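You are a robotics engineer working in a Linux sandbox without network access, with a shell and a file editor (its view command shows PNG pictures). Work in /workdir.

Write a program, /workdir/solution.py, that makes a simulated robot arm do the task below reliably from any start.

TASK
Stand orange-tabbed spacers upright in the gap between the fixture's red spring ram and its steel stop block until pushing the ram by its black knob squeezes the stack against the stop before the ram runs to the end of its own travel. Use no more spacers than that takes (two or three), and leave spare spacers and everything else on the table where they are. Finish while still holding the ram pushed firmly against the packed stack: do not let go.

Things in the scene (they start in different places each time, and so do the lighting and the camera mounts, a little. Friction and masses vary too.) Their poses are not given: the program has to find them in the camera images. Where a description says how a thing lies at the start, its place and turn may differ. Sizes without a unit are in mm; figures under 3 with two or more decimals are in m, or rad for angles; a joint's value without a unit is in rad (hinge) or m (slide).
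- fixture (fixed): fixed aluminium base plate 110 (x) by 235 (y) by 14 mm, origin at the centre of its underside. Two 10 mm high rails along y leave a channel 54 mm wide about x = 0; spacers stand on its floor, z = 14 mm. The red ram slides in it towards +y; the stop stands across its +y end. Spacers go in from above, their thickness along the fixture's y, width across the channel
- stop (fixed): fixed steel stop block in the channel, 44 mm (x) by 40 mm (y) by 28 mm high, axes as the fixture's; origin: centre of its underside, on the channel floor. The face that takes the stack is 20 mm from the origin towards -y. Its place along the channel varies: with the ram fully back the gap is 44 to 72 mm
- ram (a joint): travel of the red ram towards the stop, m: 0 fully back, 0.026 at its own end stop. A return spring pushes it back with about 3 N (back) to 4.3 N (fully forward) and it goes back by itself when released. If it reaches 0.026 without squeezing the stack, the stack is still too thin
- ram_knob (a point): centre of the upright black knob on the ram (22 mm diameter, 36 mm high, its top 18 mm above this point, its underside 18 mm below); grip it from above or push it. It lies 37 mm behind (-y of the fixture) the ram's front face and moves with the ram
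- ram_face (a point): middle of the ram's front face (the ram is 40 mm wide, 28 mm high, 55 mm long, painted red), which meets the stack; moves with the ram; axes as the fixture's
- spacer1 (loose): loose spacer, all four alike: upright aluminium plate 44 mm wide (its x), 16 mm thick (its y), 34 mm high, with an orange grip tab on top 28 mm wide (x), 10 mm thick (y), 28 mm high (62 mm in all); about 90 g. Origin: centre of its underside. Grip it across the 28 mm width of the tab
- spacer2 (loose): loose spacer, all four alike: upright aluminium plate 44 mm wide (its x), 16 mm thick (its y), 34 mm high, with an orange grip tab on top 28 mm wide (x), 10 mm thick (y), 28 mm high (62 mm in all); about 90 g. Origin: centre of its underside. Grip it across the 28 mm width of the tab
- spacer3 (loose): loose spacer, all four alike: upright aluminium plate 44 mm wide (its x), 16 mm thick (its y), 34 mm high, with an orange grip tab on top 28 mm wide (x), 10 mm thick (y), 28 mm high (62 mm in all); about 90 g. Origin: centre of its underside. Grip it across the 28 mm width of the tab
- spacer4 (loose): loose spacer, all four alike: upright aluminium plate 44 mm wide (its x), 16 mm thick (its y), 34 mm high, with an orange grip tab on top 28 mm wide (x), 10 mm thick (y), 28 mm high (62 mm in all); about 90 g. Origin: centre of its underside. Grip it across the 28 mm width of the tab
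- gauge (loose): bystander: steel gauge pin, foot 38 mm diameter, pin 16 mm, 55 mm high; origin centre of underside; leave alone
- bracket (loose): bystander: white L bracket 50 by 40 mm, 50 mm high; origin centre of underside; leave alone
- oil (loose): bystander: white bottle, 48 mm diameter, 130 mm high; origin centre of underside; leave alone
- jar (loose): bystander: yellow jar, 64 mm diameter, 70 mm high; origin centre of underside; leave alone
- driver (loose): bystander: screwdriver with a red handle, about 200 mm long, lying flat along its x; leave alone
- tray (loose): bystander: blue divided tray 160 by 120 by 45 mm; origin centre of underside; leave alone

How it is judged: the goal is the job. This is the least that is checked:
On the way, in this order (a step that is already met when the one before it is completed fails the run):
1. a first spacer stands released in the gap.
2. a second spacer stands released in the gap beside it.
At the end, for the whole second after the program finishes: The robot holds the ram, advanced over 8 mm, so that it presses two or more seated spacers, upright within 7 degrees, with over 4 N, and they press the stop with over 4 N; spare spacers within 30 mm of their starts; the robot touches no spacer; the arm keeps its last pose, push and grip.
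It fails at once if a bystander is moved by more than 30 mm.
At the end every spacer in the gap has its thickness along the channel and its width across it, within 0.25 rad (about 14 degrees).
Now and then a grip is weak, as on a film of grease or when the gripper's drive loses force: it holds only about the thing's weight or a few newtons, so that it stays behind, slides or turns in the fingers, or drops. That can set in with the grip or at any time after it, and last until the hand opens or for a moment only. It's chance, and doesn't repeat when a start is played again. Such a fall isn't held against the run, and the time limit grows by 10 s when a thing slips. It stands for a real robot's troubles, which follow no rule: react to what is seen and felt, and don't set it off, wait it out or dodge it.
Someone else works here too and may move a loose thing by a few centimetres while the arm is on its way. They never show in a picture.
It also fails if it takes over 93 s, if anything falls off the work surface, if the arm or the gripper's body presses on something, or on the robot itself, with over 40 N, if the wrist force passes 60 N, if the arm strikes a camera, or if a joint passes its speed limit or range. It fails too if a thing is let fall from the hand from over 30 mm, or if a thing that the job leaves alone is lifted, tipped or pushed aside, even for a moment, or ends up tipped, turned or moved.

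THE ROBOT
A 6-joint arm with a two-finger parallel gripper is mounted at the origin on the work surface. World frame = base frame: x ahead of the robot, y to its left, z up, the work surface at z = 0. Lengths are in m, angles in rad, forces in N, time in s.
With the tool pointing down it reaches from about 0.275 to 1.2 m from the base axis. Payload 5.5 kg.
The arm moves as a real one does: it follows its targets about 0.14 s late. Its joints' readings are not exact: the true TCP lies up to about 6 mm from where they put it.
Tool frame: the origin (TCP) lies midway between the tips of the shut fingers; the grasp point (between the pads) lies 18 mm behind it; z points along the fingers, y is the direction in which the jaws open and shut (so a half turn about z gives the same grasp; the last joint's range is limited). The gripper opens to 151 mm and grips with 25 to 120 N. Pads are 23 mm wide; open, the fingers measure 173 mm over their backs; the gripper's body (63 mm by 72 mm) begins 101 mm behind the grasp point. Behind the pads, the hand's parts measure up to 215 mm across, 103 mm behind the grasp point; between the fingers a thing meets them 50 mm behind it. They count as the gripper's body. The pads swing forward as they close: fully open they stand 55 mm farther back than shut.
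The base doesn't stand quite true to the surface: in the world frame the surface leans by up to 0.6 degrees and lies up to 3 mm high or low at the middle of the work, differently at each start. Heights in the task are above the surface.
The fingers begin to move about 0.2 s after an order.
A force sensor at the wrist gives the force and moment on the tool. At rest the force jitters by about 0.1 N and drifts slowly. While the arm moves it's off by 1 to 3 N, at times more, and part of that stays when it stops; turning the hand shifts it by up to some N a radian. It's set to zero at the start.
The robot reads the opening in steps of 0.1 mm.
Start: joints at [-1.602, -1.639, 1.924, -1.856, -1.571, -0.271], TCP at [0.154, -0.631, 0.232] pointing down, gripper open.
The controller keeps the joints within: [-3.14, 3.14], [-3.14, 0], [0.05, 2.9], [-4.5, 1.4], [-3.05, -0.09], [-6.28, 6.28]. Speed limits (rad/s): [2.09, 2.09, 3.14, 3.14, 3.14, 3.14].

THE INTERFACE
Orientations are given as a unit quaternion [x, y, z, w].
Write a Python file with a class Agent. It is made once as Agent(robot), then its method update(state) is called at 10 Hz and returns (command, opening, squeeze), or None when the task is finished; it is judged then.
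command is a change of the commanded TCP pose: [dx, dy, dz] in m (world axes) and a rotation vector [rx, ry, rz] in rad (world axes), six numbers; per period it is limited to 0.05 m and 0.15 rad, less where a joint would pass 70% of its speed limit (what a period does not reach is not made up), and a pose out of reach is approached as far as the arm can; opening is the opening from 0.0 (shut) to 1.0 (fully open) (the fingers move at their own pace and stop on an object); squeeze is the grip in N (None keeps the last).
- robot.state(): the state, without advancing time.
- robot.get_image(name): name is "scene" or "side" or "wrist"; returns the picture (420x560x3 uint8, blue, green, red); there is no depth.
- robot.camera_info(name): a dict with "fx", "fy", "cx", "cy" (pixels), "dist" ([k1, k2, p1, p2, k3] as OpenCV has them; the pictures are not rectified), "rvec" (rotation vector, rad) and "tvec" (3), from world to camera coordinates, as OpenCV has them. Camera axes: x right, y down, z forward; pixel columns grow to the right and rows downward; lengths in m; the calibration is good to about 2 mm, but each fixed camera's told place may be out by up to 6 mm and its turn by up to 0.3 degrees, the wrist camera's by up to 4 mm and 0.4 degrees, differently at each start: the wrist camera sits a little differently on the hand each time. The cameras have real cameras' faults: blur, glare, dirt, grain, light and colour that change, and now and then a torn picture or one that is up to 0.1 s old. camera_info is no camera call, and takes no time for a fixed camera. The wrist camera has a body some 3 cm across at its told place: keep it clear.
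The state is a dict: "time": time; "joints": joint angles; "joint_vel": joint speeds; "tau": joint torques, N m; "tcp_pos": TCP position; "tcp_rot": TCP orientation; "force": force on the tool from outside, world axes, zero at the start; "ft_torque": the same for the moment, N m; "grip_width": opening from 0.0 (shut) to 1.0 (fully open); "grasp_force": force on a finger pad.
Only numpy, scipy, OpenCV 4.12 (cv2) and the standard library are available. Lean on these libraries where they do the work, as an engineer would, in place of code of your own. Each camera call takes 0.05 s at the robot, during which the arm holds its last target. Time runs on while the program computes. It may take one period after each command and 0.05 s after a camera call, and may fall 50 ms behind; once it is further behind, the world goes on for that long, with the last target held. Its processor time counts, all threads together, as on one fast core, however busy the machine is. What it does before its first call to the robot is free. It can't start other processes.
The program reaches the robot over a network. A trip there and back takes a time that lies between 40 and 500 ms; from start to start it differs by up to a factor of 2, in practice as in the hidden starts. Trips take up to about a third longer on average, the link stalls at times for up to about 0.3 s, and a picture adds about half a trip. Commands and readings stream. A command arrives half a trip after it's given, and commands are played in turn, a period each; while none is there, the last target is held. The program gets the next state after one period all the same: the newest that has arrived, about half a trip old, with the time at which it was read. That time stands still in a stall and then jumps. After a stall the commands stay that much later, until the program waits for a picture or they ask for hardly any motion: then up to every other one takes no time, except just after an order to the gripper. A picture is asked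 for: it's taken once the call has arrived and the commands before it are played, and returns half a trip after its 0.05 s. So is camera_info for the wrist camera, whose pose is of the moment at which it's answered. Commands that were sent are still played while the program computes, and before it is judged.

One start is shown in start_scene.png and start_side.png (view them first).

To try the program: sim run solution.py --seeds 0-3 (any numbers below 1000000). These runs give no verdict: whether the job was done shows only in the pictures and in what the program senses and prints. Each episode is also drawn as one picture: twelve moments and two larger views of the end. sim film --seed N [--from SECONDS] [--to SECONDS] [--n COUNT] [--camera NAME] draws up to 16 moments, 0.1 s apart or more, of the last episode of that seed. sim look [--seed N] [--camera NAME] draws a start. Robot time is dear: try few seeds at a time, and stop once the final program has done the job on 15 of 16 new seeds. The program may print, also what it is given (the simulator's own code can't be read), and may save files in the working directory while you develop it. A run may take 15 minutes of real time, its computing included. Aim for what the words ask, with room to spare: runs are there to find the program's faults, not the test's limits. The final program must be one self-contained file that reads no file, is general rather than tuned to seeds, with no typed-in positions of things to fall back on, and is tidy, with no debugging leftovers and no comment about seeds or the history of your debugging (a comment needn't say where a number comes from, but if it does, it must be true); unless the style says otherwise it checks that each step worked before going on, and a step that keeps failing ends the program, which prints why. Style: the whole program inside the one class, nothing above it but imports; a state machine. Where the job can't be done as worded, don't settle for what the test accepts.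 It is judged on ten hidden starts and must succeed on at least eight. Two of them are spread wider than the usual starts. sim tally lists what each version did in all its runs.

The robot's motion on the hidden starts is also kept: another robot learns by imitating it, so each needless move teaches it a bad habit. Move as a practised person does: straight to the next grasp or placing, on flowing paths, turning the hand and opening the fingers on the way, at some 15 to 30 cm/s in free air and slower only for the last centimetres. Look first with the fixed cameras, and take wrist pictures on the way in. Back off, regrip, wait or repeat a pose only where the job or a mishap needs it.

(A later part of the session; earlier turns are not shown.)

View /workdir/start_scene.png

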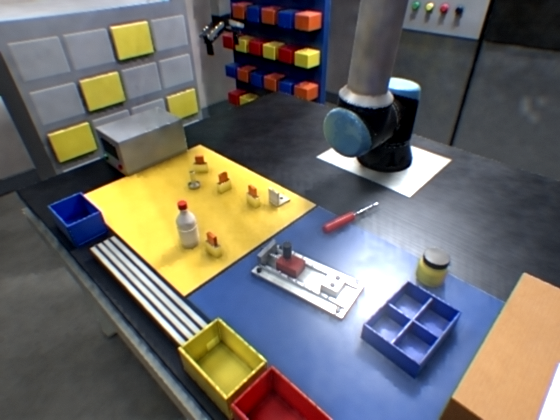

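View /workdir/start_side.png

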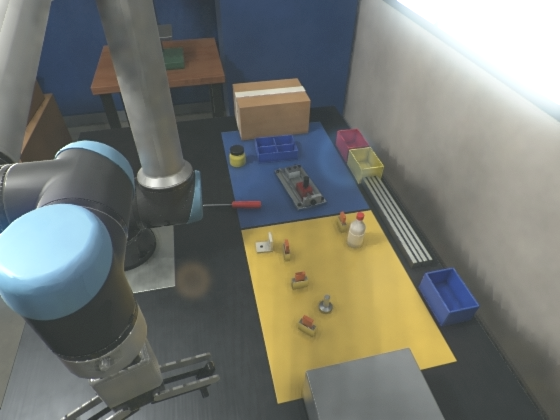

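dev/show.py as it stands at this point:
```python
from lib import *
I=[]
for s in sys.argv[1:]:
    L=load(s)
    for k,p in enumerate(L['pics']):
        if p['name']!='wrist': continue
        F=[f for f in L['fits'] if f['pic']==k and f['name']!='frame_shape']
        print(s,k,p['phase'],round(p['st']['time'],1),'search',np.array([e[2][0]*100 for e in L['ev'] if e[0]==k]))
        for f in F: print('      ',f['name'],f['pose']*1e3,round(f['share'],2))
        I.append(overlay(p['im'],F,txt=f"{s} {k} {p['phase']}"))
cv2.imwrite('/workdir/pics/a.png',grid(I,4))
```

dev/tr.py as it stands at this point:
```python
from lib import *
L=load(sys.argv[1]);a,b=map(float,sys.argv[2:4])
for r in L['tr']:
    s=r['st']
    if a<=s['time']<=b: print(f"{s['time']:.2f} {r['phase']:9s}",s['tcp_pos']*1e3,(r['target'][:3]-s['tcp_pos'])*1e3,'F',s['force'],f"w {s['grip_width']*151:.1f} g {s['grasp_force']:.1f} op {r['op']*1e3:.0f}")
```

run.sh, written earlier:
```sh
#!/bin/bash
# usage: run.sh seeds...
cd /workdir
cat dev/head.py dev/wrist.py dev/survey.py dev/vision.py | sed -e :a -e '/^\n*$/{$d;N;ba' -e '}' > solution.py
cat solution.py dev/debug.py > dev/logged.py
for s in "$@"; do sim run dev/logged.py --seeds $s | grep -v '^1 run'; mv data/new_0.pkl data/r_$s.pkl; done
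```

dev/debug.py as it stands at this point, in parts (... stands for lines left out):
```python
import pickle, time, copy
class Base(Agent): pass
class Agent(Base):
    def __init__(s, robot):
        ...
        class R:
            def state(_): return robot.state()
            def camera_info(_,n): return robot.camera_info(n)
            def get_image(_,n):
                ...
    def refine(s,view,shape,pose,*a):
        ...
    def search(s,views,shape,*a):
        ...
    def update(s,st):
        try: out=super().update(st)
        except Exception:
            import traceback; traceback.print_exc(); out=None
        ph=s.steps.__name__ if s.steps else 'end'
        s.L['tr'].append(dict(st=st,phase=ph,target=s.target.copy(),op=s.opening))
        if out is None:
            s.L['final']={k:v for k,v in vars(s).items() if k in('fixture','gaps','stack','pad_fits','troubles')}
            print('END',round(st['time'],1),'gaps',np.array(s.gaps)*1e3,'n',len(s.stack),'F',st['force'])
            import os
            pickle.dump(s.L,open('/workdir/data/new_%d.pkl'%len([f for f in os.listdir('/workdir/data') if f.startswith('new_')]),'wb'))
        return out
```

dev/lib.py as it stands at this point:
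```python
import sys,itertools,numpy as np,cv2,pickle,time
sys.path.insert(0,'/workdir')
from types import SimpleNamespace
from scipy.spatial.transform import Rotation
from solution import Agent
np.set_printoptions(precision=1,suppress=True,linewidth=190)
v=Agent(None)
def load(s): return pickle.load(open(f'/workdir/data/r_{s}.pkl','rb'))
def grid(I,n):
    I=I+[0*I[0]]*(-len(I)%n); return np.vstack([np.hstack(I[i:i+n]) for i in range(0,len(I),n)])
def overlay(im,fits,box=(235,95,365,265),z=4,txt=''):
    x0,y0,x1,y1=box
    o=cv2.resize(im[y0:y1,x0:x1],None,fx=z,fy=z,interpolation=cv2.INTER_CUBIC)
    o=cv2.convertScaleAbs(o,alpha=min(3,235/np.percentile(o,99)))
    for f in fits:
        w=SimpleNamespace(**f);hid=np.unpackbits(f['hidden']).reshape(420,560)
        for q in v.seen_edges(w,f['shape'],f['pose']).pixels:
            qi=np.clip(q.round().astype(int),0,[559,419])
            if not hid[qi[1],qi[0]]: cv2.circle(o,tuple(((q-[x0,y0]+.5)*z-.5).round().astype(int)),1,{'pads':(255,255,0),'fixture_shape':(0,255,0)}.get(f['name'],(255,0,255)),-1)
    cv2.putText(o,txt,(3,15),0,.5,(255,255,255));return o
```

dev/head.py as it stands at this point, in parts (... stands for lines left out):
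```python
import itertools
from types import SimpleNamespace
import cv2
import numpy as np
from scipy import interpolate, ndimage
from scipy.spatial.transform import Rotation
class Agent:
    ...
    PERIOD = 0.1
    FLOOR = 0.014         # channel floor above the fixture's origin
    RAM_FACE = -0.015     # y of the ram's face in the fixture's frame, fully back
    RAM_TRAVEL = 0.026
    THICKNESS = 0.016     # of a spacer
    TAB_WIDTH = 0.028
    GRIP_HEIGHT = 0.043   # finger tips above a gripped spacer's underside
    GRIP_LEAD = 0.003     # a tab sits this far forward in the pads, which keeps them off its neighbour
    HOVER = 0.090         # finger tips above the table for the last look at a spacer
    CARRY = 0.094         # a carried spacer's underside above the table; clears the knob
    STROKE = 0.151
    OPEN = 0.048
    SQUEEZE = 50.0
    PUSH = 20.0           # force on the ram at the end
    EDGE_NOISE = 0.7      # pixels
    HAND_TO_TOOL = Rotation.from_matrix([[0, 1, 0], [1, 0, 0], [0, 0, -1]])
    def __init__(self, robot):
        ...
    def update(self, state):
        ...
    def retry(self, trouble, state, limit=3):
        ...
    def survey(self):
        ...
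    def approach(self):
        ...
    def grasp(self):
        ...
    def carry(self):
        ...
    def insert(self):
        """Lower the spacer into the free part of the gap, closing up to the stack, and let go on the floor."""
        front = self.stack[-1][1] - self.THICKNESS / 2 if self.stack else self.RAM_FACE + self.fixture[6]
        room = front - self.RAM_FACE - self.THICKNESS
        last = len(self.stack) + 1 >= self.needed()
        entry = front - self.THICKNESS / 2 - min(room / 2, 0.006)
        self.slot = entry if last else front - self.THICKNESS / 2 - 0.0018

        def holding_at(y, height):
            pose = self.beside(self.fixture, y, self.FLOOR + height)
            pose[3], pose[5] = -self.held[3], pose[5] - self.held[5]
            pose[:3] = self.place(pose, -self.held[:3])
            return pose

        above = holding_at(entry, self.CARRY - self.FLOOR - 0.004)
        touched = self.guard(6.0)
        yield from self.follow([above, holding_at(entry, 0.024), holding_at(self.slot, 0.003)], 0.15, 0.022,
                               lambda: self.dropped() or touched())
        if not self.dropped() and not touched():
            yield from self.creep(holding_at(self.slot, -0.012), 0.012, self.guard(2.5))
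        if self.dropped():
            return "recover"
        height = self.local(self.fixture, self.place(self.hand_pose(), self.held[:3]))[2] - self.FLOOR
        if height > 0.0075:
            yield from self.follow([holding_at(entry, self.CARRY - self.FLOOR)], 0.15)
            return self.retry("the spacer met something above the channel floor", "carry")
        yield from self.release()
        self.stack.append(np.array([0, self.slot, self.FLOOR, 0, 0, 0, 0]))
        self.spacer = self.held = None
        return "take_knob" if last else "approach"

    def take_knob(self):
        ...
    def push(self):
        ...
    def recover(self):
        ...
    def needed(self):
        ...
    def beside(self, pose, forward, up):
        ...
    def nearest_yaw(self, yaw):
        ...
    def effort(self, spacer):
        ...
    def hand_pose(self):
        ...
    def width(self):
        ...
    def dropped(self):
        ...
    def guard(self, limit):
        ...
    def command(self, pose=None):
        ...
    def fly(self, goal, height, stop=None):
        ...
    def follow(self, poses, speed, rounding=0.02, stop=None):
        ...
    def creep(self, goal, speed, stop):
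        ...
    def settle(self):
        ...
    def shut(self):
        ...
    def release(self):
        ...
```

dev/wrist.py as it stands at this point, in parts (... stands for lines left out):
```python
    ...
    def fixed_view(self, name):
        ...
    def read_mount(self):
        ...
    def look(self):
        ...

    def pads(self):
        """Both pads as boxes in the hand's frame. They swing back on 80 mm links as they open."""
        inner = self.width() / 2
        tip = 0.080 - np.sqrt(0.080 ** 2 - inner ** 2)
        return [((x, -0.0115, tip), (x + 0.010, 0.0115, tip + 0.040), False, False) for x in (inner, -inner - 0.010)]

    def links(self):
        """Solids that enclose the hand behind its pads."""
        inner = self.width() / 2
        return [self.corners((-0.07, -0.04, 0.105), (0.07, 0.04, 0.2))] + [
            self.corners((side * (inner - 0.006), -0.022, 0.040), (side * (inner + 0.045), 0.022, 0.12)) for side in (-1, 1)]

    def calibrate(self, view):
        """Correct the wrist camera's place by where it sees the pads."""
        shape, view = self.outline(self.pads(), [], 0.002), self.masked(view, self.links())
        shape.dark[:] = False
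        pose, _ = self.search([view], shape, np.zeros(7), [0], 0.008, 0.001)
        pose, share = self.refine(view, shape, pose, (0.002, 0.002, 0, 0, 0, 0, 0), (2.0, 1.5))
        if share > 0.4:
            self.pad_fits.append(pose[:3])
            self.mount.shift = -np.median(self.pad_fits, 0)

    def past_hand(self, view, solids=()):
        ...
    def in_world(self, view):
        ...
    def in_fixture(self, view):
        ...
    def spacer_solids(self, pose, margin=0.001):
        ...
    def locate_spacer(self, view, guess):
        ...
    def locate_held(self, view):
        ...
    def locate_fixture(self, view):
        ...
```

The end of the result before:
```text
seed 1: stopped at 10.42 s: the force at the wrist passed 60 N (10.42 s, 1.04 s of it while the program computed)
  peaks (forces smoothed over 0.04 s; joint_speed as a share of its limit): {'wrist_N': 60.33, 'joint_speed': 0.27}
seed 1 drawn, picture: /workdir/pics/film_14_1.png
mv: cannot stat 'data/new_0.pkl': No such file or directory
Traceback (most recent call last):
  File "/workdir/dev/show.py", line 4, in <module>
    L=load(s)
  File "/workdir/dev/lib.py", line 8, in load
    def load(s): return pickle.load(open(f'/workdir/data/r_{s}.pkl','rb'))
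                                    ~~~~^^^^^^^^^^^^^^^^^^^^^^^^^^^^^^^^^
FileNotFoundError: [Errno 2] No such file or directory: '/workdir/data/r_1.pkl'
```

```bash
cd /workdir; sim film --seed 1 --from 8 --to 10.4 --n 12 --camera wrist
```

View /workdir/pics/film_14_1.png

```text
picture: /workdir/pics/part_0_1.png
```

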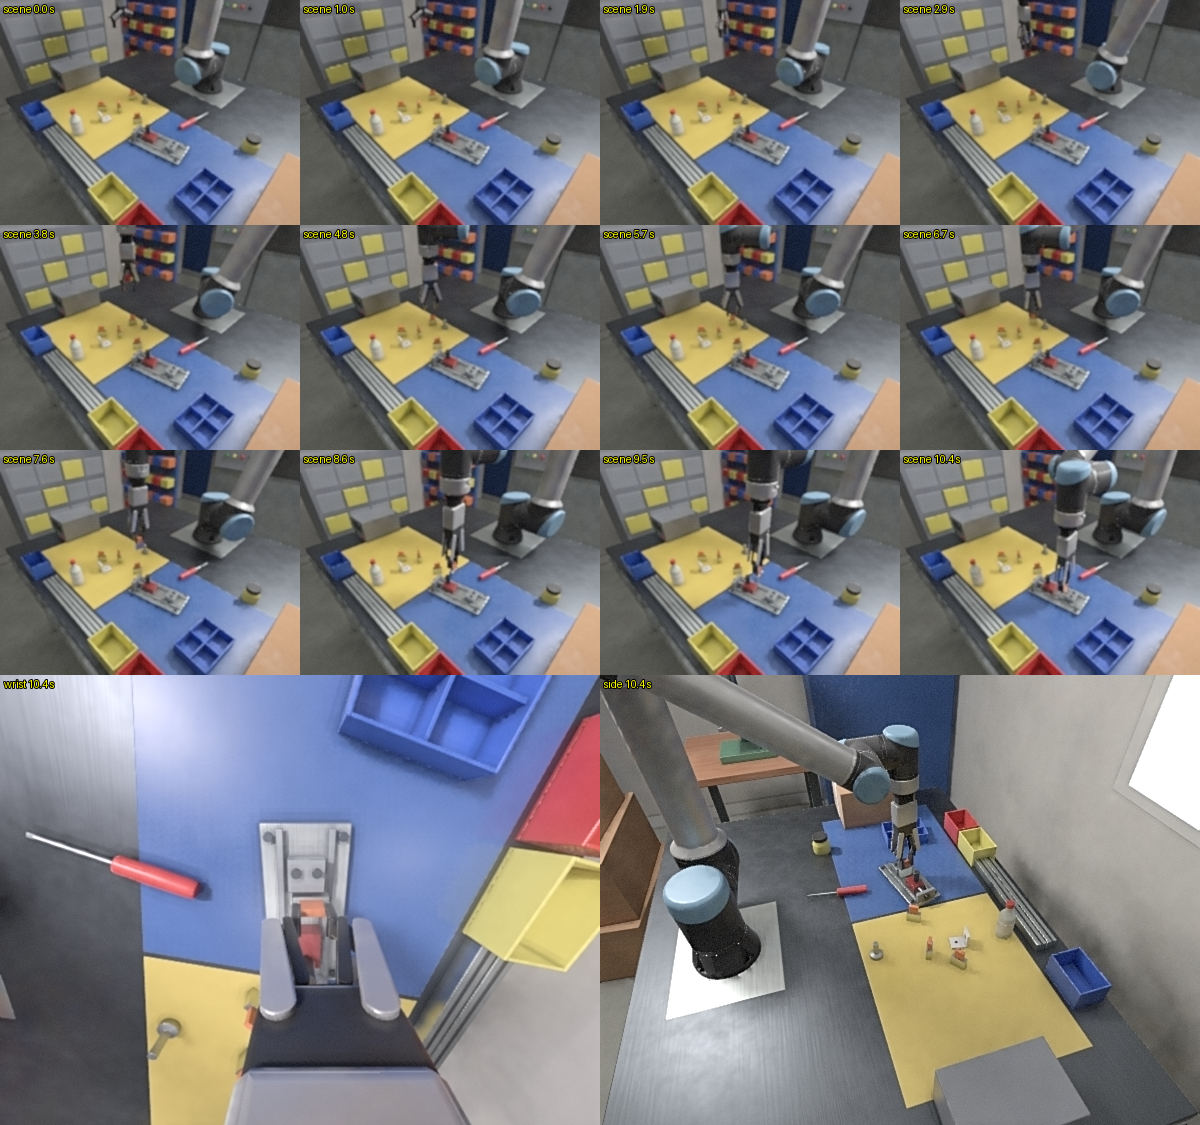

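```bash
cd /workdir/dev; python3 - <<'E'
s=open('debug.py').read()
s=s.replace("        if out is None:","""        import os
        if not hasattr(s,'done'):
            s.done=dict.fromkeys(s.L,0)
        with open('/workdir/data/new_0.pkl','ab') as f:
            pickle.dump({k:s.L[k][n:] for k,n in s.done.items()},f)
        s.done={k:len(s.L[k]) for k in s.done}
        if out is None:""")
s=s[:s.index("            import os\n            pickle.dump(s.L")]+"        return out\n"
s=s.replace("            s.L['final']={k:v for k,v in vars(s).items() if k in('fixture','gaps','stack','pad_fits','troubles')}\n","")
open('debug.py','w').write(s)
s=open('lib.py').read()
s=s.replace("def load(s): return pickle.load(open(f'/workdir/data/r_{s}.pkl','rb'))","""def load(s):
    L=dict(pics=[],tr=[],fits=[],ev=[]);f=open(f'/workdir/data/r_{s}.pkl','rb')
    while True:
        try: d=pickle.load(f)
        except Exception: return L
        for k in d: L[k]+=d[k]""")
open('lib.py','w').write(s)
E
sed -i 's/holding_at(entry, 0.024), holding_at(self.slot, 0.003)/holding_at(entry, 0.028), holding_at(self.slot, 0.012)/' head.py; ./run.sh 1; python3 show.py 1; python3 tr.py 1 5 14
```

View /workdir/pics/a.png

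```text
seed 1: ran (22.64 s, 1.12 s of it while the program computed)
  peaks (forces smoothed over 0.04 s; joint_speed as a share of its limit): {'wrist_N': 29.41, 'joint_speed': 0.27}
  printed:
    11.3 s: the spacer met something above the channel floor; trying again.
    14.5 s: the spacer met something above the channel floor; trying again.
    17.8 s: the spacer met something above the channel floor; trying again.
    Giving up: the spacer met something above the channel floor.
    END 21.3 gaps [55.  54.8 55.1 55.3] n 0 F [-0.4  1.3 -0.8]
seed 1 drawn, picture: /workdir/pics/film_15_1.png
1 2 approach 4.9 search [ 8.9 66. ]
       pads [-3.4 -3.2  0.   0.   0.   0.   0. ] 0.18
       spacer_shape [ 428.4 -218.7   -1.1    0.     0.  -510.3    0. ] 0.74
1 3 carry 9.0 search [61.3 59.1]
       spacer_shape [ -8.5   4.8 -42.9  -1.5   0.   -0.5   0. ] 0.53
       fixture_shape [590.  123.8  -7.5   0.    0.  217.8  55. ] 0.89
1 4 carry 12.3 search [62.5]
       spacer_shape [ -5.3   4.9 -43.1  -1.3   0.    4.8   0. ] 0.6
       fixture_shape [590.  123.1  -8.1   0.    0.  217.6  54.8] 0.84
1 5 carry 15.7 search [61.6]
       spacer_shape [ -5.6   4.9 -43.1  -0.8   0.    4.6   0. ] 0.56
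       fixture_shape [590.  123.2  -7.7   0.    0.  217.3  55.1] 0.85
1 6 carry 18.9 search [62.9]
       spacer_shape [ -5.6   4.9 -43.3  -1.    0.    4.5   0. ] 0.59
       fixture_shape [590.  123.1  -7.6   0.    0.  216.7  55.3] 0.85
5.03 grasp     [ 436.7 -224.3   90. ] [-4.3  1.3 -5.8] F [-0.3  1.2  0.2] w 48.0 g 0.0 op 48
5.14 grasp     [ 436.4 -224.3   89.6] [ -7.9   2.4 -11.7] F [-0.   1.1  0.5] w 48.0 g 0.0 op 48
5.24 grasp     [ 435.1 -223.9   87.8] [ -8.1   2.5 -20. ] F [0.  1.5 0.2] w 48.0 g 0.0 op 48
5.33 grasp     [ 432.6 -223.1   84.1] [ -5.6   1.8 -27.2] F [-0.4  1.1  0.4] w 48.0 g 0.0 op 48
5.44 grasp     [ 429.3 -222.1   76.9] [ -2.4   0.8 -28.3] F [-0.3  1.1  0.4] w 48.0 g 0.0 op 48
5.53 grasp     [ 427.8 -221.7   68.5] [ -0.9   0.4 -24.9] F [-0.1  1.3  0.6] w 48.0 g 0.0 op 48
5.63 grasp     [ 427.3 -221.5   58.7] [ -0.3   0.2 -16.7] F [-0.1  1.5 -0.1] w 48.0 g 0.0 op 48
5.73 grasp     [ 427.  -221.3   50.4] [ 0.  -0.  -8.5] F [-0.4  1.6 -0.3] w 48.0 g 0.0 op 0
5.83 grasp     [ 426.9 -221.2   45.2] [ 0.1 -0.1 -3.2] F [-0.2  1.1 -0.4] w 48.0 g 0.0 op 0
5.93 grasp     [ 426.9 -221.2   42.8] [ 0.1 -0.1 -0.8] F [-0.3  1.2 -0.4] w 48.0 g 0.0 op 0
6.03 grasp     [ 426.9 -221.3   42.1] [ 0.1 -0.1 -0.2] F [-0.5  1.   0.1] w 45.4 g 0.0 op 0
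6.14 grasp     [ 427.  -221.4   42. ] [-0.   0.  -0.1] F [-0.2  1.   0.2] w 28.4 g 0.1 op 0
6.23 grasp     [ 427.4 -221.9   42.5] [-0.5  0.5 -0.6] F [-0.4  1.4  7.9] w 25.0 g 50.4 op 0
6.33 carry     [ 427.4 -221.9   42.5] [-0.4  0.5  2.8] F [-0.5  1.4  8.2] w 25.0 g 50.5 op 0
6.44 carry     [ 427.4 -221.9   42.5] [-0.5  0.5 12.5] F [-0.6  1.4  8.1] w 25.0 g 50.5 op 0
6.53 carry     [ 427.1 -221.5   42.9] [-0.1  0.1 28.4] F [-0.5  1.4 -1.7] w 24.9 g 50.5 op 0
6.63 carry     [ 426.7 -221.1   46.3] [ 0.9  0.9 47.6] F [-0.1  1.1 -1.9] w 24.9 g 50.5 op 0
6.74 carry     [ 426.7 -221.1   56.5] [ 4.7  8.  59.7] F [-0.3  0.6 -1.3] w 27.0 g 16.5 op 0
6.84 carry     [ 427.  -220.9   72.4] [11.9 21.4 58.1] F [-0.5  1.5 -3.1] w 24.2 g 55.1 op 0
6.93 carry     [ 428.4 -219.    91.4] [21.8 40.4 45.4] F [-1.5  0.5 -1.3] w 24.2 g 55.0 op 0
7.04 carry     [ 432.9 -211.6  113.3] [30.  56.3 23.7] F [-0.3  0.4 -0.4] w 24.2 g 55.1 op 0
7.14 carry     [ 440.6 -198.   127.4] [35.  66.   9.6] F [-0.8  0.8  0.3] w 24.2 g 55.1 op 0
7.23 carry     [ 450.2 -180.5  134.1] [38.1 71.7  2.9] F [-0.6 -0.  -0.7] w 24.2 g 55.1 op 0
7.34 carry     [ 463.1 -156.4  136.4] [37.8 71.   0.6] F [-1.1  0.7 -0.7] w 24.2 g 55.1 op 0
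7.43 carry     [ 474.5 -135.2  136.8] [39.2 73.1  0.2] F [-0.2  1.1 -0.7] w 24.2 g 55.1 op 0
7.54 carry     [ 488.1 -110.   137. ] [38.2 71.2  0. ] F [-1.1  0.9 -0.8] w 24.2 g 55.1 op 0
7.64 carry     [500.8 -86.7 137. ] [38.2 71.3  0. ] F [-1.1  0.8 -0.8] w 24.2 g 55.1 op 0
7.74 carry     [513.4 -63.5 137. ] [38.2 71.3 -0. ] F [-0.8  0.3  0.3] w 24.2 g 55.1 op 0
7.83 carry     [525.1 -42.1 137. ] [38.8 72.4 -0. ] F [-1.3  1.6 -0.2] w 24.2 g 55.1 op 0
7.93 carry     [537.7 -18.8 137. ] [36.8 68.5 -0. ] F [-0.5  0.5 -0.4] w 24.2 g 55.1 op 0
8.04 carry     [551.3   6.2 137.1] [32.1 60.  -0.1] F [-1.1  1.3 -1.5] w 24.2 g 55.1 op 0
8.14 carry     [563.1  28.1 137.1] [27.7 51.6 -0.1] F [-0.3  1.5 -0.6] w 24.2 g 55.1 op 0
8.24 carry     [573.6  47.6 137. ] [22.9 42.6 -0. ] F [-0.8  1.7 -1.4] w 24.2 g 55.1 op 0
8.34 carry     [582.6  64.2 137. ] [18.  33.4  0. ] F [-0.4  1.  -1.2] w 24.2 g 55.1 op 0
8.43 carry     [589.4  76.9 137. ] [13.6 25.1  0. ] F [-0.2  1.7 -1.1] w 24.2 g 55.1 op 0
8.53 carry     [595.2  87.8 136.9] [ 8.6 15.9  0.1] F [-0.8  1.6 -1.1] w 24.2 g 55.1 op 0
8.63 carry     [599.5  95.7 137. ] [4.4 8.  0. ] F [-0.6  1.8 -0.9] w 24.2 g 55.1 op 0
8.73 carry     [602.1 100.5 136.9] [1.8 3.2 0.1] F [-0.2  1.4 -1.3] w 24.2 g 55.1 op 0
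8.84 insert    [603.3 102.9 136.9] [-0.2  4.  -0.8] F [-0.5  1.1 -0.8] w 24.2 g 55.1 op 0
9.17 insert    [603.7 103.7 136.9] [-2.9 12.8 -3.4] F [-0.9  0.9 -1. ] w 24.2 g 55.1 op 0
9.27 insert    [603.6 104.5 136.7] [-6.  25.6 -7.3] F [-0.6  0.9 -1. ] w 24.2 g 55.1 op 0
9.38 insert    [602.6 109.2 135.4] [ -7.7  32.2 -14.8] F [-0.8 -0.4 -0.8] w 24.2 g 55.1 op 0
9.47 insert    [600.6 117.7 133. ] [ -6.8  28.4 -26.2] F [-0.6  0.6 -0.9] w 24.2 g 55.1 op 0
9.57 insert    [597.8 130.4 127.7] [ -4.   15.9 -35.6] F [-0.6  2.   0.3] w 24.2 g 55.1 op 0
9.67 insert    [595.8 139.2 119.4] [ -2.2   8.1 -40.8] F [-0.4  1.6 -0.3] w 24.2 g 55.1 op 0
9.78 insert    [594.4 144.5 105.5] [ -1.1   4.2 -36.5] F [-0.9  1.4 -0.5] w 24.2 g 55.1 op 0
9.87 insert    [593.9 146.   93.3] [ -0.9   3.8 -30. ] F [-0.3  1.  -0.8] w 24.2 g 55.1 op 0
9.97 insert    [593.6 147.2  80.9] [ -0.7   3.1 -19.5] F [-0.8  1.  -1.9] w 24.2 g 55.1 op 0
10.07 insert    [593.1 148.5  71.1] [ -0.2   1.8 -10.9] F [-0.3  1.1 -1.7] w 24.2 g 55.1 op 0
10.18 insert    [592.7 149.6  64.6] [ 0.2  0.7 -5.6] F [-0.5  1.3 -1.3] w 24.2 g 55.1 op 0
10.27 insert    [592.7 150.1  61.9] [ 0.2  0.2 -4.2] F [-0.4  0.9 -1.2] w 24.2 g 55.1 op 0
10.37 insert    [592.7 150.2  60.3] [ 0.2  0.  -3.8] F [-0.6  1.  -1. ] w 24.2 g 55.1 op 0
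10.47 insert    [592.8 150.3  59. ] [ 0.1 -0.2  0.9] F [-1.1  0.8  6.3] w 24.2 g 56.0 op 0
10.57 insert    [593.6 150.2  58.7] [-0.6 -0.7 11.2] F [-3.5  0.8 18.7] w 24.2 g 57.5 op 0
10.67 insert    [593.7 150.2  58.8] [-0.5 -1.4 25.6] F [-3.4  1.  11.6] w 24.2 g 56.7 op 0
10.77 insert    [592.7 150.   61.3] [ 0.7 -2.1 37.7] F [-1.1  1.2 -2.5] w 24.2 g 55.1 op 0
10.87 insert    [592.7 149.5  69.9] [ 0.9 -2.4 42.3] F [-1.3  1.2 -1.8] w 24.2 g 55.2 op 0
10.97 insert    [593.1 148.7  84. ] [ 0.6 -2.1 37.7] F [-0.2  1.  -0.7] w 24.2 g 55.2 op 0
11.07 insert    [593.4 148.   96.8] [ 0.3 -1.7 30.6] F [-1.2  1.1 -0.6] w 24.2 g 55.2 op 0
11.17 insert    [593.7 147.3 109.7] [ 0.1 -1.1 19.7] F [-0.5  0.8 -0.4] w 24.2 g 55.2 op 0
11.27 carry     [593.9 146.7 119.5] [ 0.  -3.2  9.9] F [-0.4  1.  -0.5] w 24.2 g 55.2 op 0
11.38 carry     [593.9 146.4 126. ] [  0.2 -10.7   3.4] F [-0.2  1.2 -0.2] w 24.2 g 55.2 op 0
11.47 carry     [593.9 145.5 128.5] [  0.7 -22.1   0.9] F [-0.5  1.1 -0.8] w 24.2 g 55.2 op 0
11.57 carry     [593.9 142.5 129.1] [  1.  -29.6   0.3] F [-0.7  1.6 -1.2] w 24.2 g 55.2 op 0
11.68 carry     [594.1 134.4 129.2] [  1.1 -29.    0.1] F [-0.8  1.3 -1.2] w 24.2 g 55.2 op 0
11.77 carry     [594.5 124.9 129.3] [  0.9 -24.    0.1] F [-0.5  1.1 -0.8] w 24.2 g 55.2 op 0
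11.87 carry     [594.8 114.9 129.3] [  0.6 -15.5   0.1] F [-0.9  0.7 -0.8] w 24.2 g 55.2 op 0
11.97 carry     [595.1 107.2 129.3] [ 0.3 -7.9  0.1] F [-0.2  0.1 -0.9] w 24.2 g 55.2 op 0
12.07 carry     [595.3 102.4 129.3] [ 0.2 -3.   0.1] F [-0.4  0.5 -1.1] w 24.2 g 55.2 op 0
12.17 insert    [595.3 100.2 129.3] [-0.2  2.5 -0.2] F [-0.6  0.8 -1.1] w 24.2 g 55.2 op 0
12.43 insert    [595.3  99.4 129.3] [-1.3 13.4 -1.2] F [-0.7  1.  -0.9] w 24.2 g 55.2 op 0
12.53 insert    [595.2 100.3 129.2] [-2.7 26.9 -2.8] F [-0.7  0.7 -0.7] w 24.2 g 55.2 op 0
12.63 insert    [594.8 105.2 128.7] [-3.6 34.3 -9.1] F [-0.6  0.7 -0.4] w 24.2 g 55.2 op 0
12.72 insert    [594.  113.4 127.9] [ -3.3  31.1 -21.5] F [-0.8 -0.3 -0.5] w 24.2 g 55.2 op 0
12.82 insert    [592.9 125.5 125.5] [ -2.2  19.2 -33.9] F [-0.6  1.  -0. ] w 24.2 g 55.2 op 0
12.93 insert    [591.9 136.3 118.8] [ -1.4   9.4 -40.6] F [-0.1  1.8  0.7] w 24.2 g 55.2 op 0
13.03 insert    [591.2 142.2 107. ] [ -1.    4.9 -38.5] F [-1.2  2.  -0.2] w 24.2 g 55.2 op 0
13.13 insert    [590.8 144.5  92.2] [ -0.9   3.8 -29.3] F [-0.4  1.7 -0.3] w 24.2 g 55.2 op 0
13.22 insert    [590.4 145.6  80.6] [ -0.6   3.1 -19.5] F [ 0.   1.  -1.2] w 24.2 g 55.2 op 0
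13.32 insert    [590.  146.9  70.7] [ -0.2   1.8 -10.9] F [-0.3  1.4 -1.8] w 24.2 g 55.2 op 0
13.43 insert    [589.6 148.   64.6] [ 0.2  0.8 -5.9] F [-0.5  1.  -1.8] w 24.2 g 55.2 op 0
13.53 insert    [589.6 148.5  61.6] [ 0.2  0.2 -4.2] F [-0.5  1.2 -1.5] w 24.2 g 55.2 op 0
13.62 insert    [589.6 148.7  60. ] [ 0.1  0.  -3.8] F [-0.4  1.1 -1. ] w 24.2 g 55.2 op 0
13.72 insert    [589.9 148.7  58.9] [-0.1 -0.2  0.6] F [-2.5  0.8  9.8] w 24.2 g 56.5 op 0
13.82 insert    [590.8 148.7  58.6] [-0.9 -0.7 10.9] F [-4.   0.9 22.9] w 24.2 g 58.0 op 0
13.93 insert    [591.1 148.6  58.7] [-1.  -1.4 25.3] F [-2.1  1.3 13.6] w 24.2 g 56.9 op 0
```

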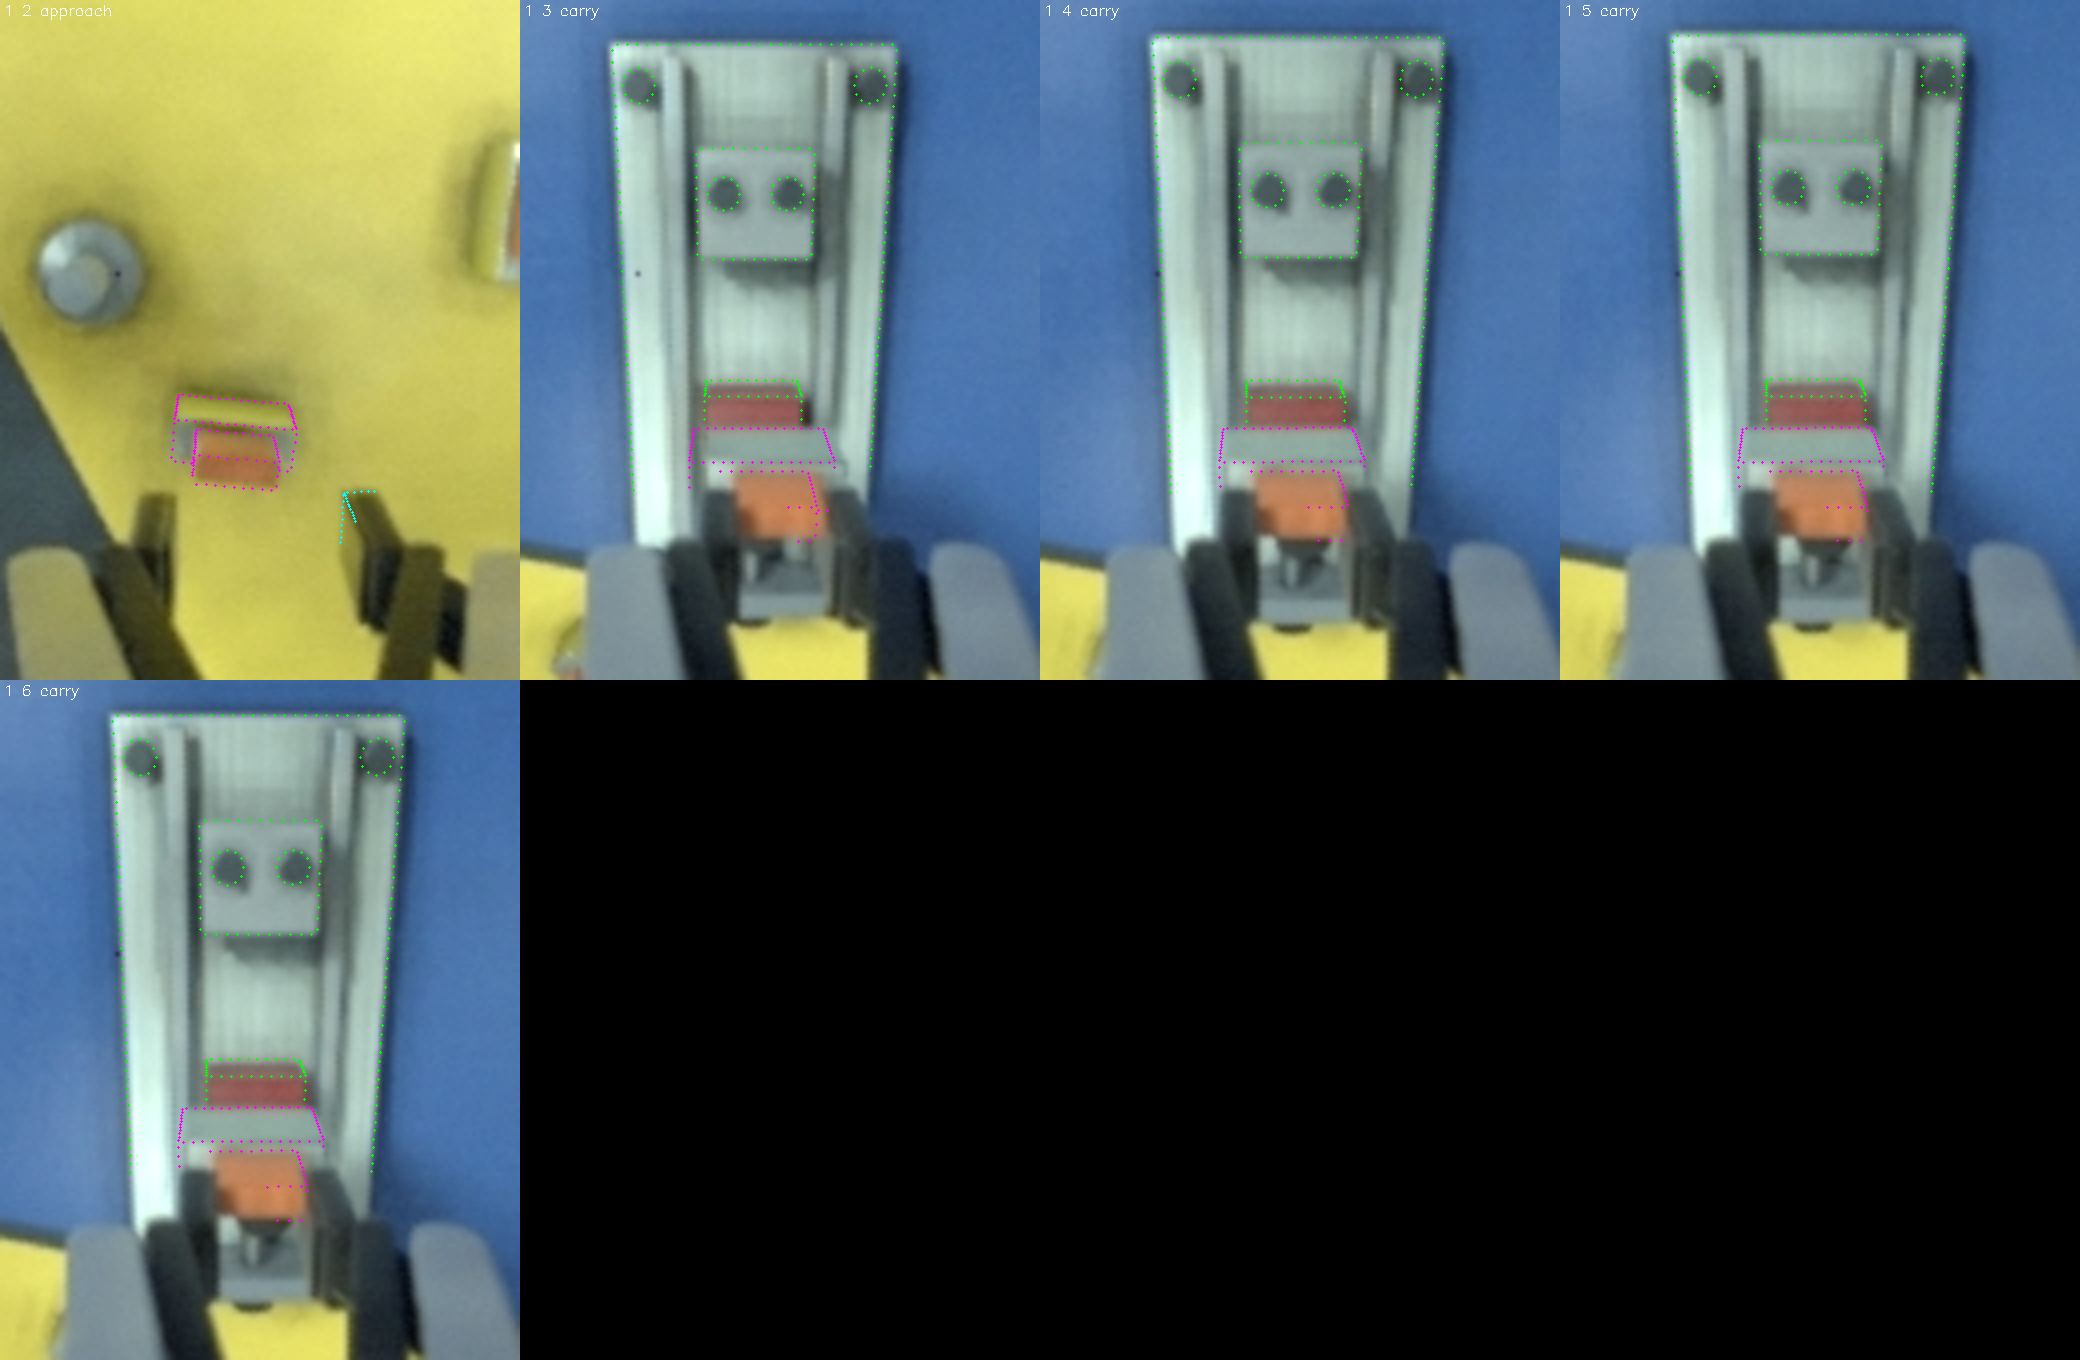

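```bash
cd /workdir/dev; python3 - <<'E'
from lib import *
np.set_printoptions(precision=3)
L=load(1)
T=[r['st'] for r in L['tr']]
for i,s in enumerate(T):
    if s['force'][2]>6:
        b=[t for t in T[:i] if t['force'][2]<1][-1]
        R=(Rotation.from_quat(s['tcp_rot'])*v.HAND_TO_TOOL.inv()).inv()
        print(s['time'],s['tcp_pos'][2],R.apply(s['force']-b['force']),R.apply(s['ft_torque']-b['ft_torque']))
I=[cv2.resize(cv2.convertScaleAbs(L['pics'][k]['im'][190:420,190:440],alpha=2),None,fx=4,fy=4,interpolation=cv2.INTER_CUBIC) for k in (2,3)]
cv2.imwrite('../pics/a.png',np.hstack(I))
I=[cv2.convertScaleAbs(pickle.load(open(f'../data/p_{s}.pkl','rb'))['wrist'][0][200:420,100:520],alpha=2) for s in range(12)]
cv2.imwrite('../pics/b.png',grid(I,3))
E
```

View /workdir/pics/a.png

View /workdir/pics/b.png

```text
6.2333 0.04250760693829215 [-0.389  0.227  7.707] [0.097 0.322 0.009]
6.325 0.04250117942948313 [-0.454  0.186  7.965] [0.106 0.36  0.006]
6.4417 0.04250136285475126 [-0.536  0.173  7.891] [ 0.108  0.364 -0.001]
10.475 0.059000177123323824 [-0.506 -0.07   7.313] [0.003 0.485 0.014]
10.5667 0.05865403993103681 [-2.871  0.537 19.678] [0.27  1.616 0.011]
10.6667 0.05875739822214761 [-2.719  0.661 12.542] [0.272 1.478 0.017]
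13.725 0.05889917247002999 [-2.096  0.185 10.83 ] [0.077 0.985 0.009]
13.825 0.058591358016316736 [-3.535  0.581 23.957] [0.341 1.921 0.018]
13.925 0.058745225605288165 [-1.564  0.632 14.669] [0.251 0.895 0.001]
17.1417 0.05869079541397797 [-2.719  0.503 19.524] [0.255 1.59  0.011]
17.2417 0.05884733047178987 [-0.833  0.48  10.754] [0.198 0.729 0.   ]
20.4667 0.05875927085768508 [-2.415  0.233 16.678] [0.195 1.401 0.01 ]
20.5667 0.0584681880144005 [-4.246  0.561 30.17 ] [0.439 2.279 0.018]
20.675 0.05869498788783412 [-0.78   0.276 16.878] [0.261 0.694 0.001]
```

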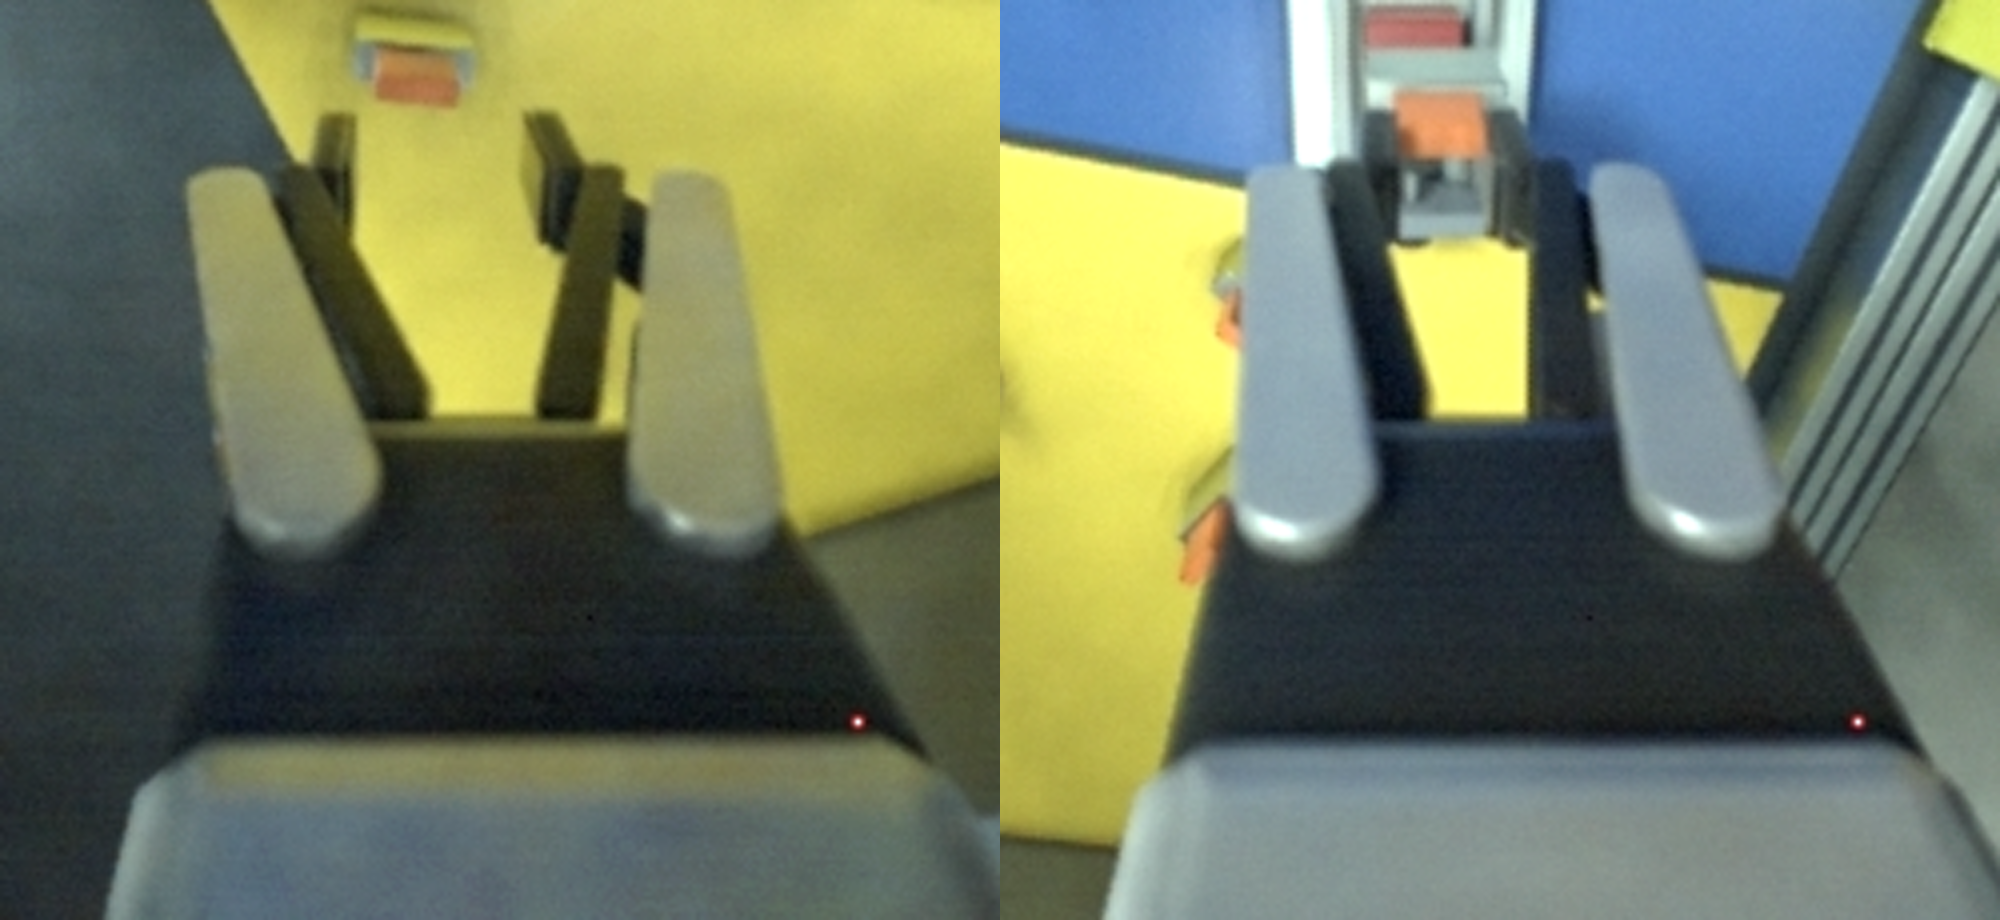

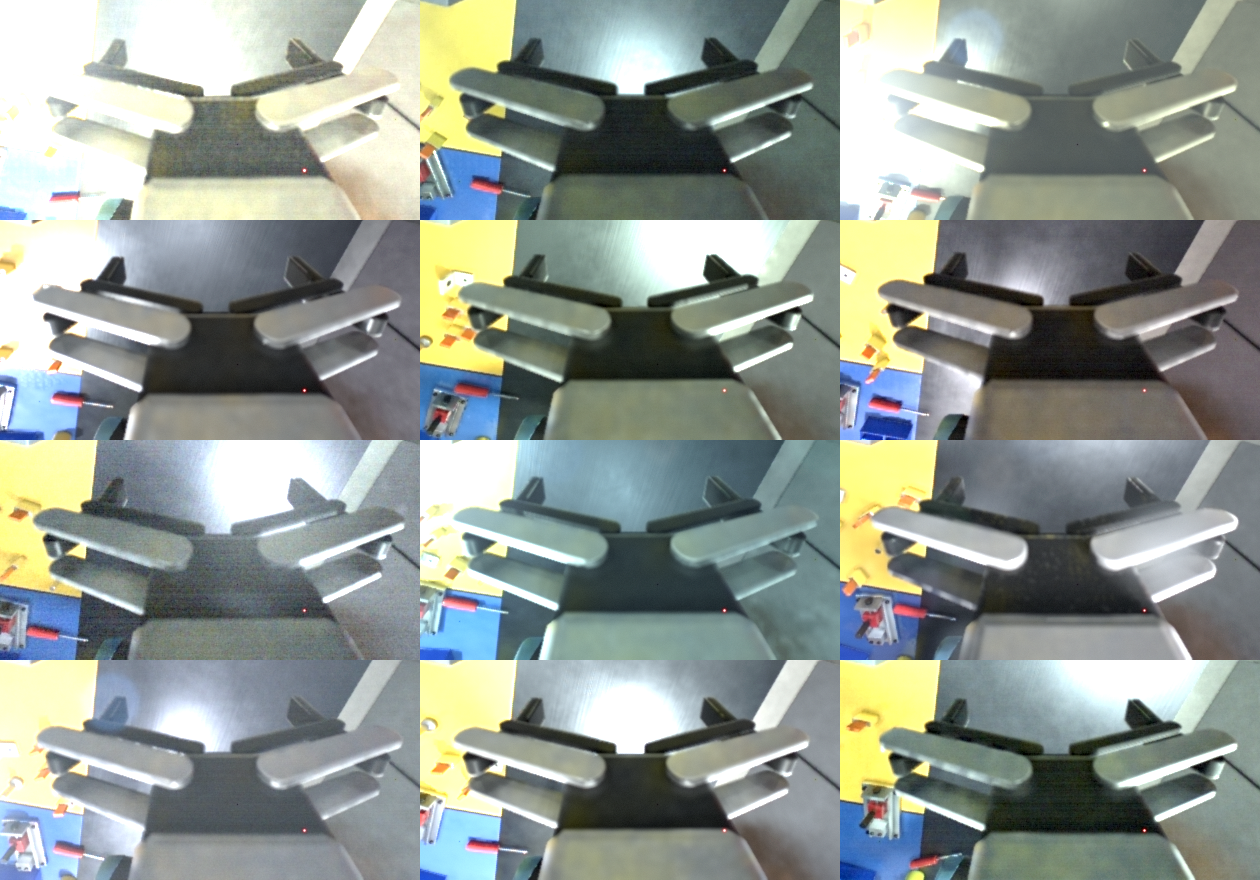

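```bash
cd /workdir/dev; python3 - <<'E'
s=open('wrist.py').read()
a=s.index('    def links(');b=s.index('    def calibrate(')
s=s[:a]+'''    def links(self):
        """Solids that enclose the hand behind its pads."""
        inner = self.width() / 2
        return [self.corners((-0.05, -0.02, 0.110), (0.05, 0.020, 0.2))] + [
            np.array([(side * x, y, z) for y in (-0.018, 0.018)
                      for x, z in ((inner + 0.009, 0.045), (inner + 0.047, 0.045), (0.006, 0.125), (0.045, 0.125))])
            for side in (-1, 1)]

'''+s[b:]
open('wrist.py','w').write(s)
E
./run.sh; cat >> lib.py <<'E'
def replay(p,cls=Agent):
    import copy
    a=cls(None)
    for k,x in copy.deepcopy(p['agent']).items():
        if k not in ('done','last'): setattr(a,k,x)
    a.now=p['st']; a.fits=[]; a.sc=[]
    o=a.refine;o2=a.search
    def refine(view,shape,pose,*r):
        q,sh=o(view,shape,pose,*r);nm=[k for k,x in vars(a).items() if x is shape]
        a.fits.append(dict(shape=shape,name=nm[0] if nm else 'pads',pose=q.copy(),share=sh,matrix=view.matrix,turn=view.turn,eye=view.eye,hidden=np.packbits(view.hidden)));return q,sh
    def search(*r):
        q,s=o2(*r);a.sc.append(round(float(s[0]),2));return q,s
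    a.refine=refine;a.search=search
    return a,a.make_view(p['im'],a.mount.lens,a.mount.turn,a.mount.eye)
E
python3 - <<'E'
from lib import *
L=load(1);I=[]
p=L['pics'][2];a,w=replay(p);a.calibrate(w);print(a.sc,a.fits[0]['pose']*1e3,a.fits[0]['share'])
sh=a.mount.shift;w.eye=w.eye+sh
q=a.locate_spacer(w,a.spacer);W=a.in_world(a.past_hand(w))
for z in(-.015,0,.01):
  for r in((2,1.5,1.5,1.5),(1.5,1,1,1)):
    g=q.copy();g[:3]=a.on_level(W,a.project(W,q[:3]+[0,0,.035]),z+.035)-[0,0,.035];print(z,a.refine(W,a.spacer_shape,g,(.01,.01,.02,0,0,.1,0),r)[0]*1e3)
im=p['im'].copy();im[a.past_hand(w).hidden>0]+=40
I.append(overlay(im,[a.fits[0],a.fits[-1]],(235,170,365,300),6))
for k in(3,4):
    p=L['pics'][k];a,w=replay(p);w.eye=w.eye+sh;a.held=np.array([0,.003,-.05,0,0,0,0]);a.locate_held(w);print(a.held*1e3,a.sc)
    print(a.refine(a.past_hand(w),a.spacer_shape,a.held,(.002,.01,.02,0.0,0,.02,0),(1.5,1.5,1,1))[0]*1e3)
    im=p['im'].copy();im[a.past_hand(w).hidden>0]+=40
    I.append(overlay(im,a.fits[-1:],(235,170,365,300),6))
cv2.imwrite('../pics/a.png',grid(I,3))
E
```

View /workdir/pics/a.png

```text
[0.33] [-3.8 -3.4  0.   0.   0.   0.   0. ] 0.5794805608100911
-0.015 [ 432.3 -221.3  -14.     0.     0.  -509.5    0. ]
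-0.015 [ 432.4 -221.3  -13.8    0.     0.  -509.7    0. ]
0 [ 432.3 -220.4  -11.5    0.     0.  -511.9    0. ]
0 [ 432.1 -220.1  -11.2    0.     0.  -510.6    0. ]
0.01 [ 432.4 -220.   -10.5    0.     0.  -510.1    0. ]
0.01 [ 432.2 -219.6   -9.9    0.     0.  -510.8    0. ]
[  0.    6.1 -49.8   1.4   0.    1.7   0. ] [0.68]
[  0.    6.2 -49.8   1.4   0.    3.4   0. ]
[ -0.4   6.  -50.3   1.9   0.    6.    0. ] [0.68]
[ -0.7   6.1 -50.4   1.9   0.   10.8   0. ]
```

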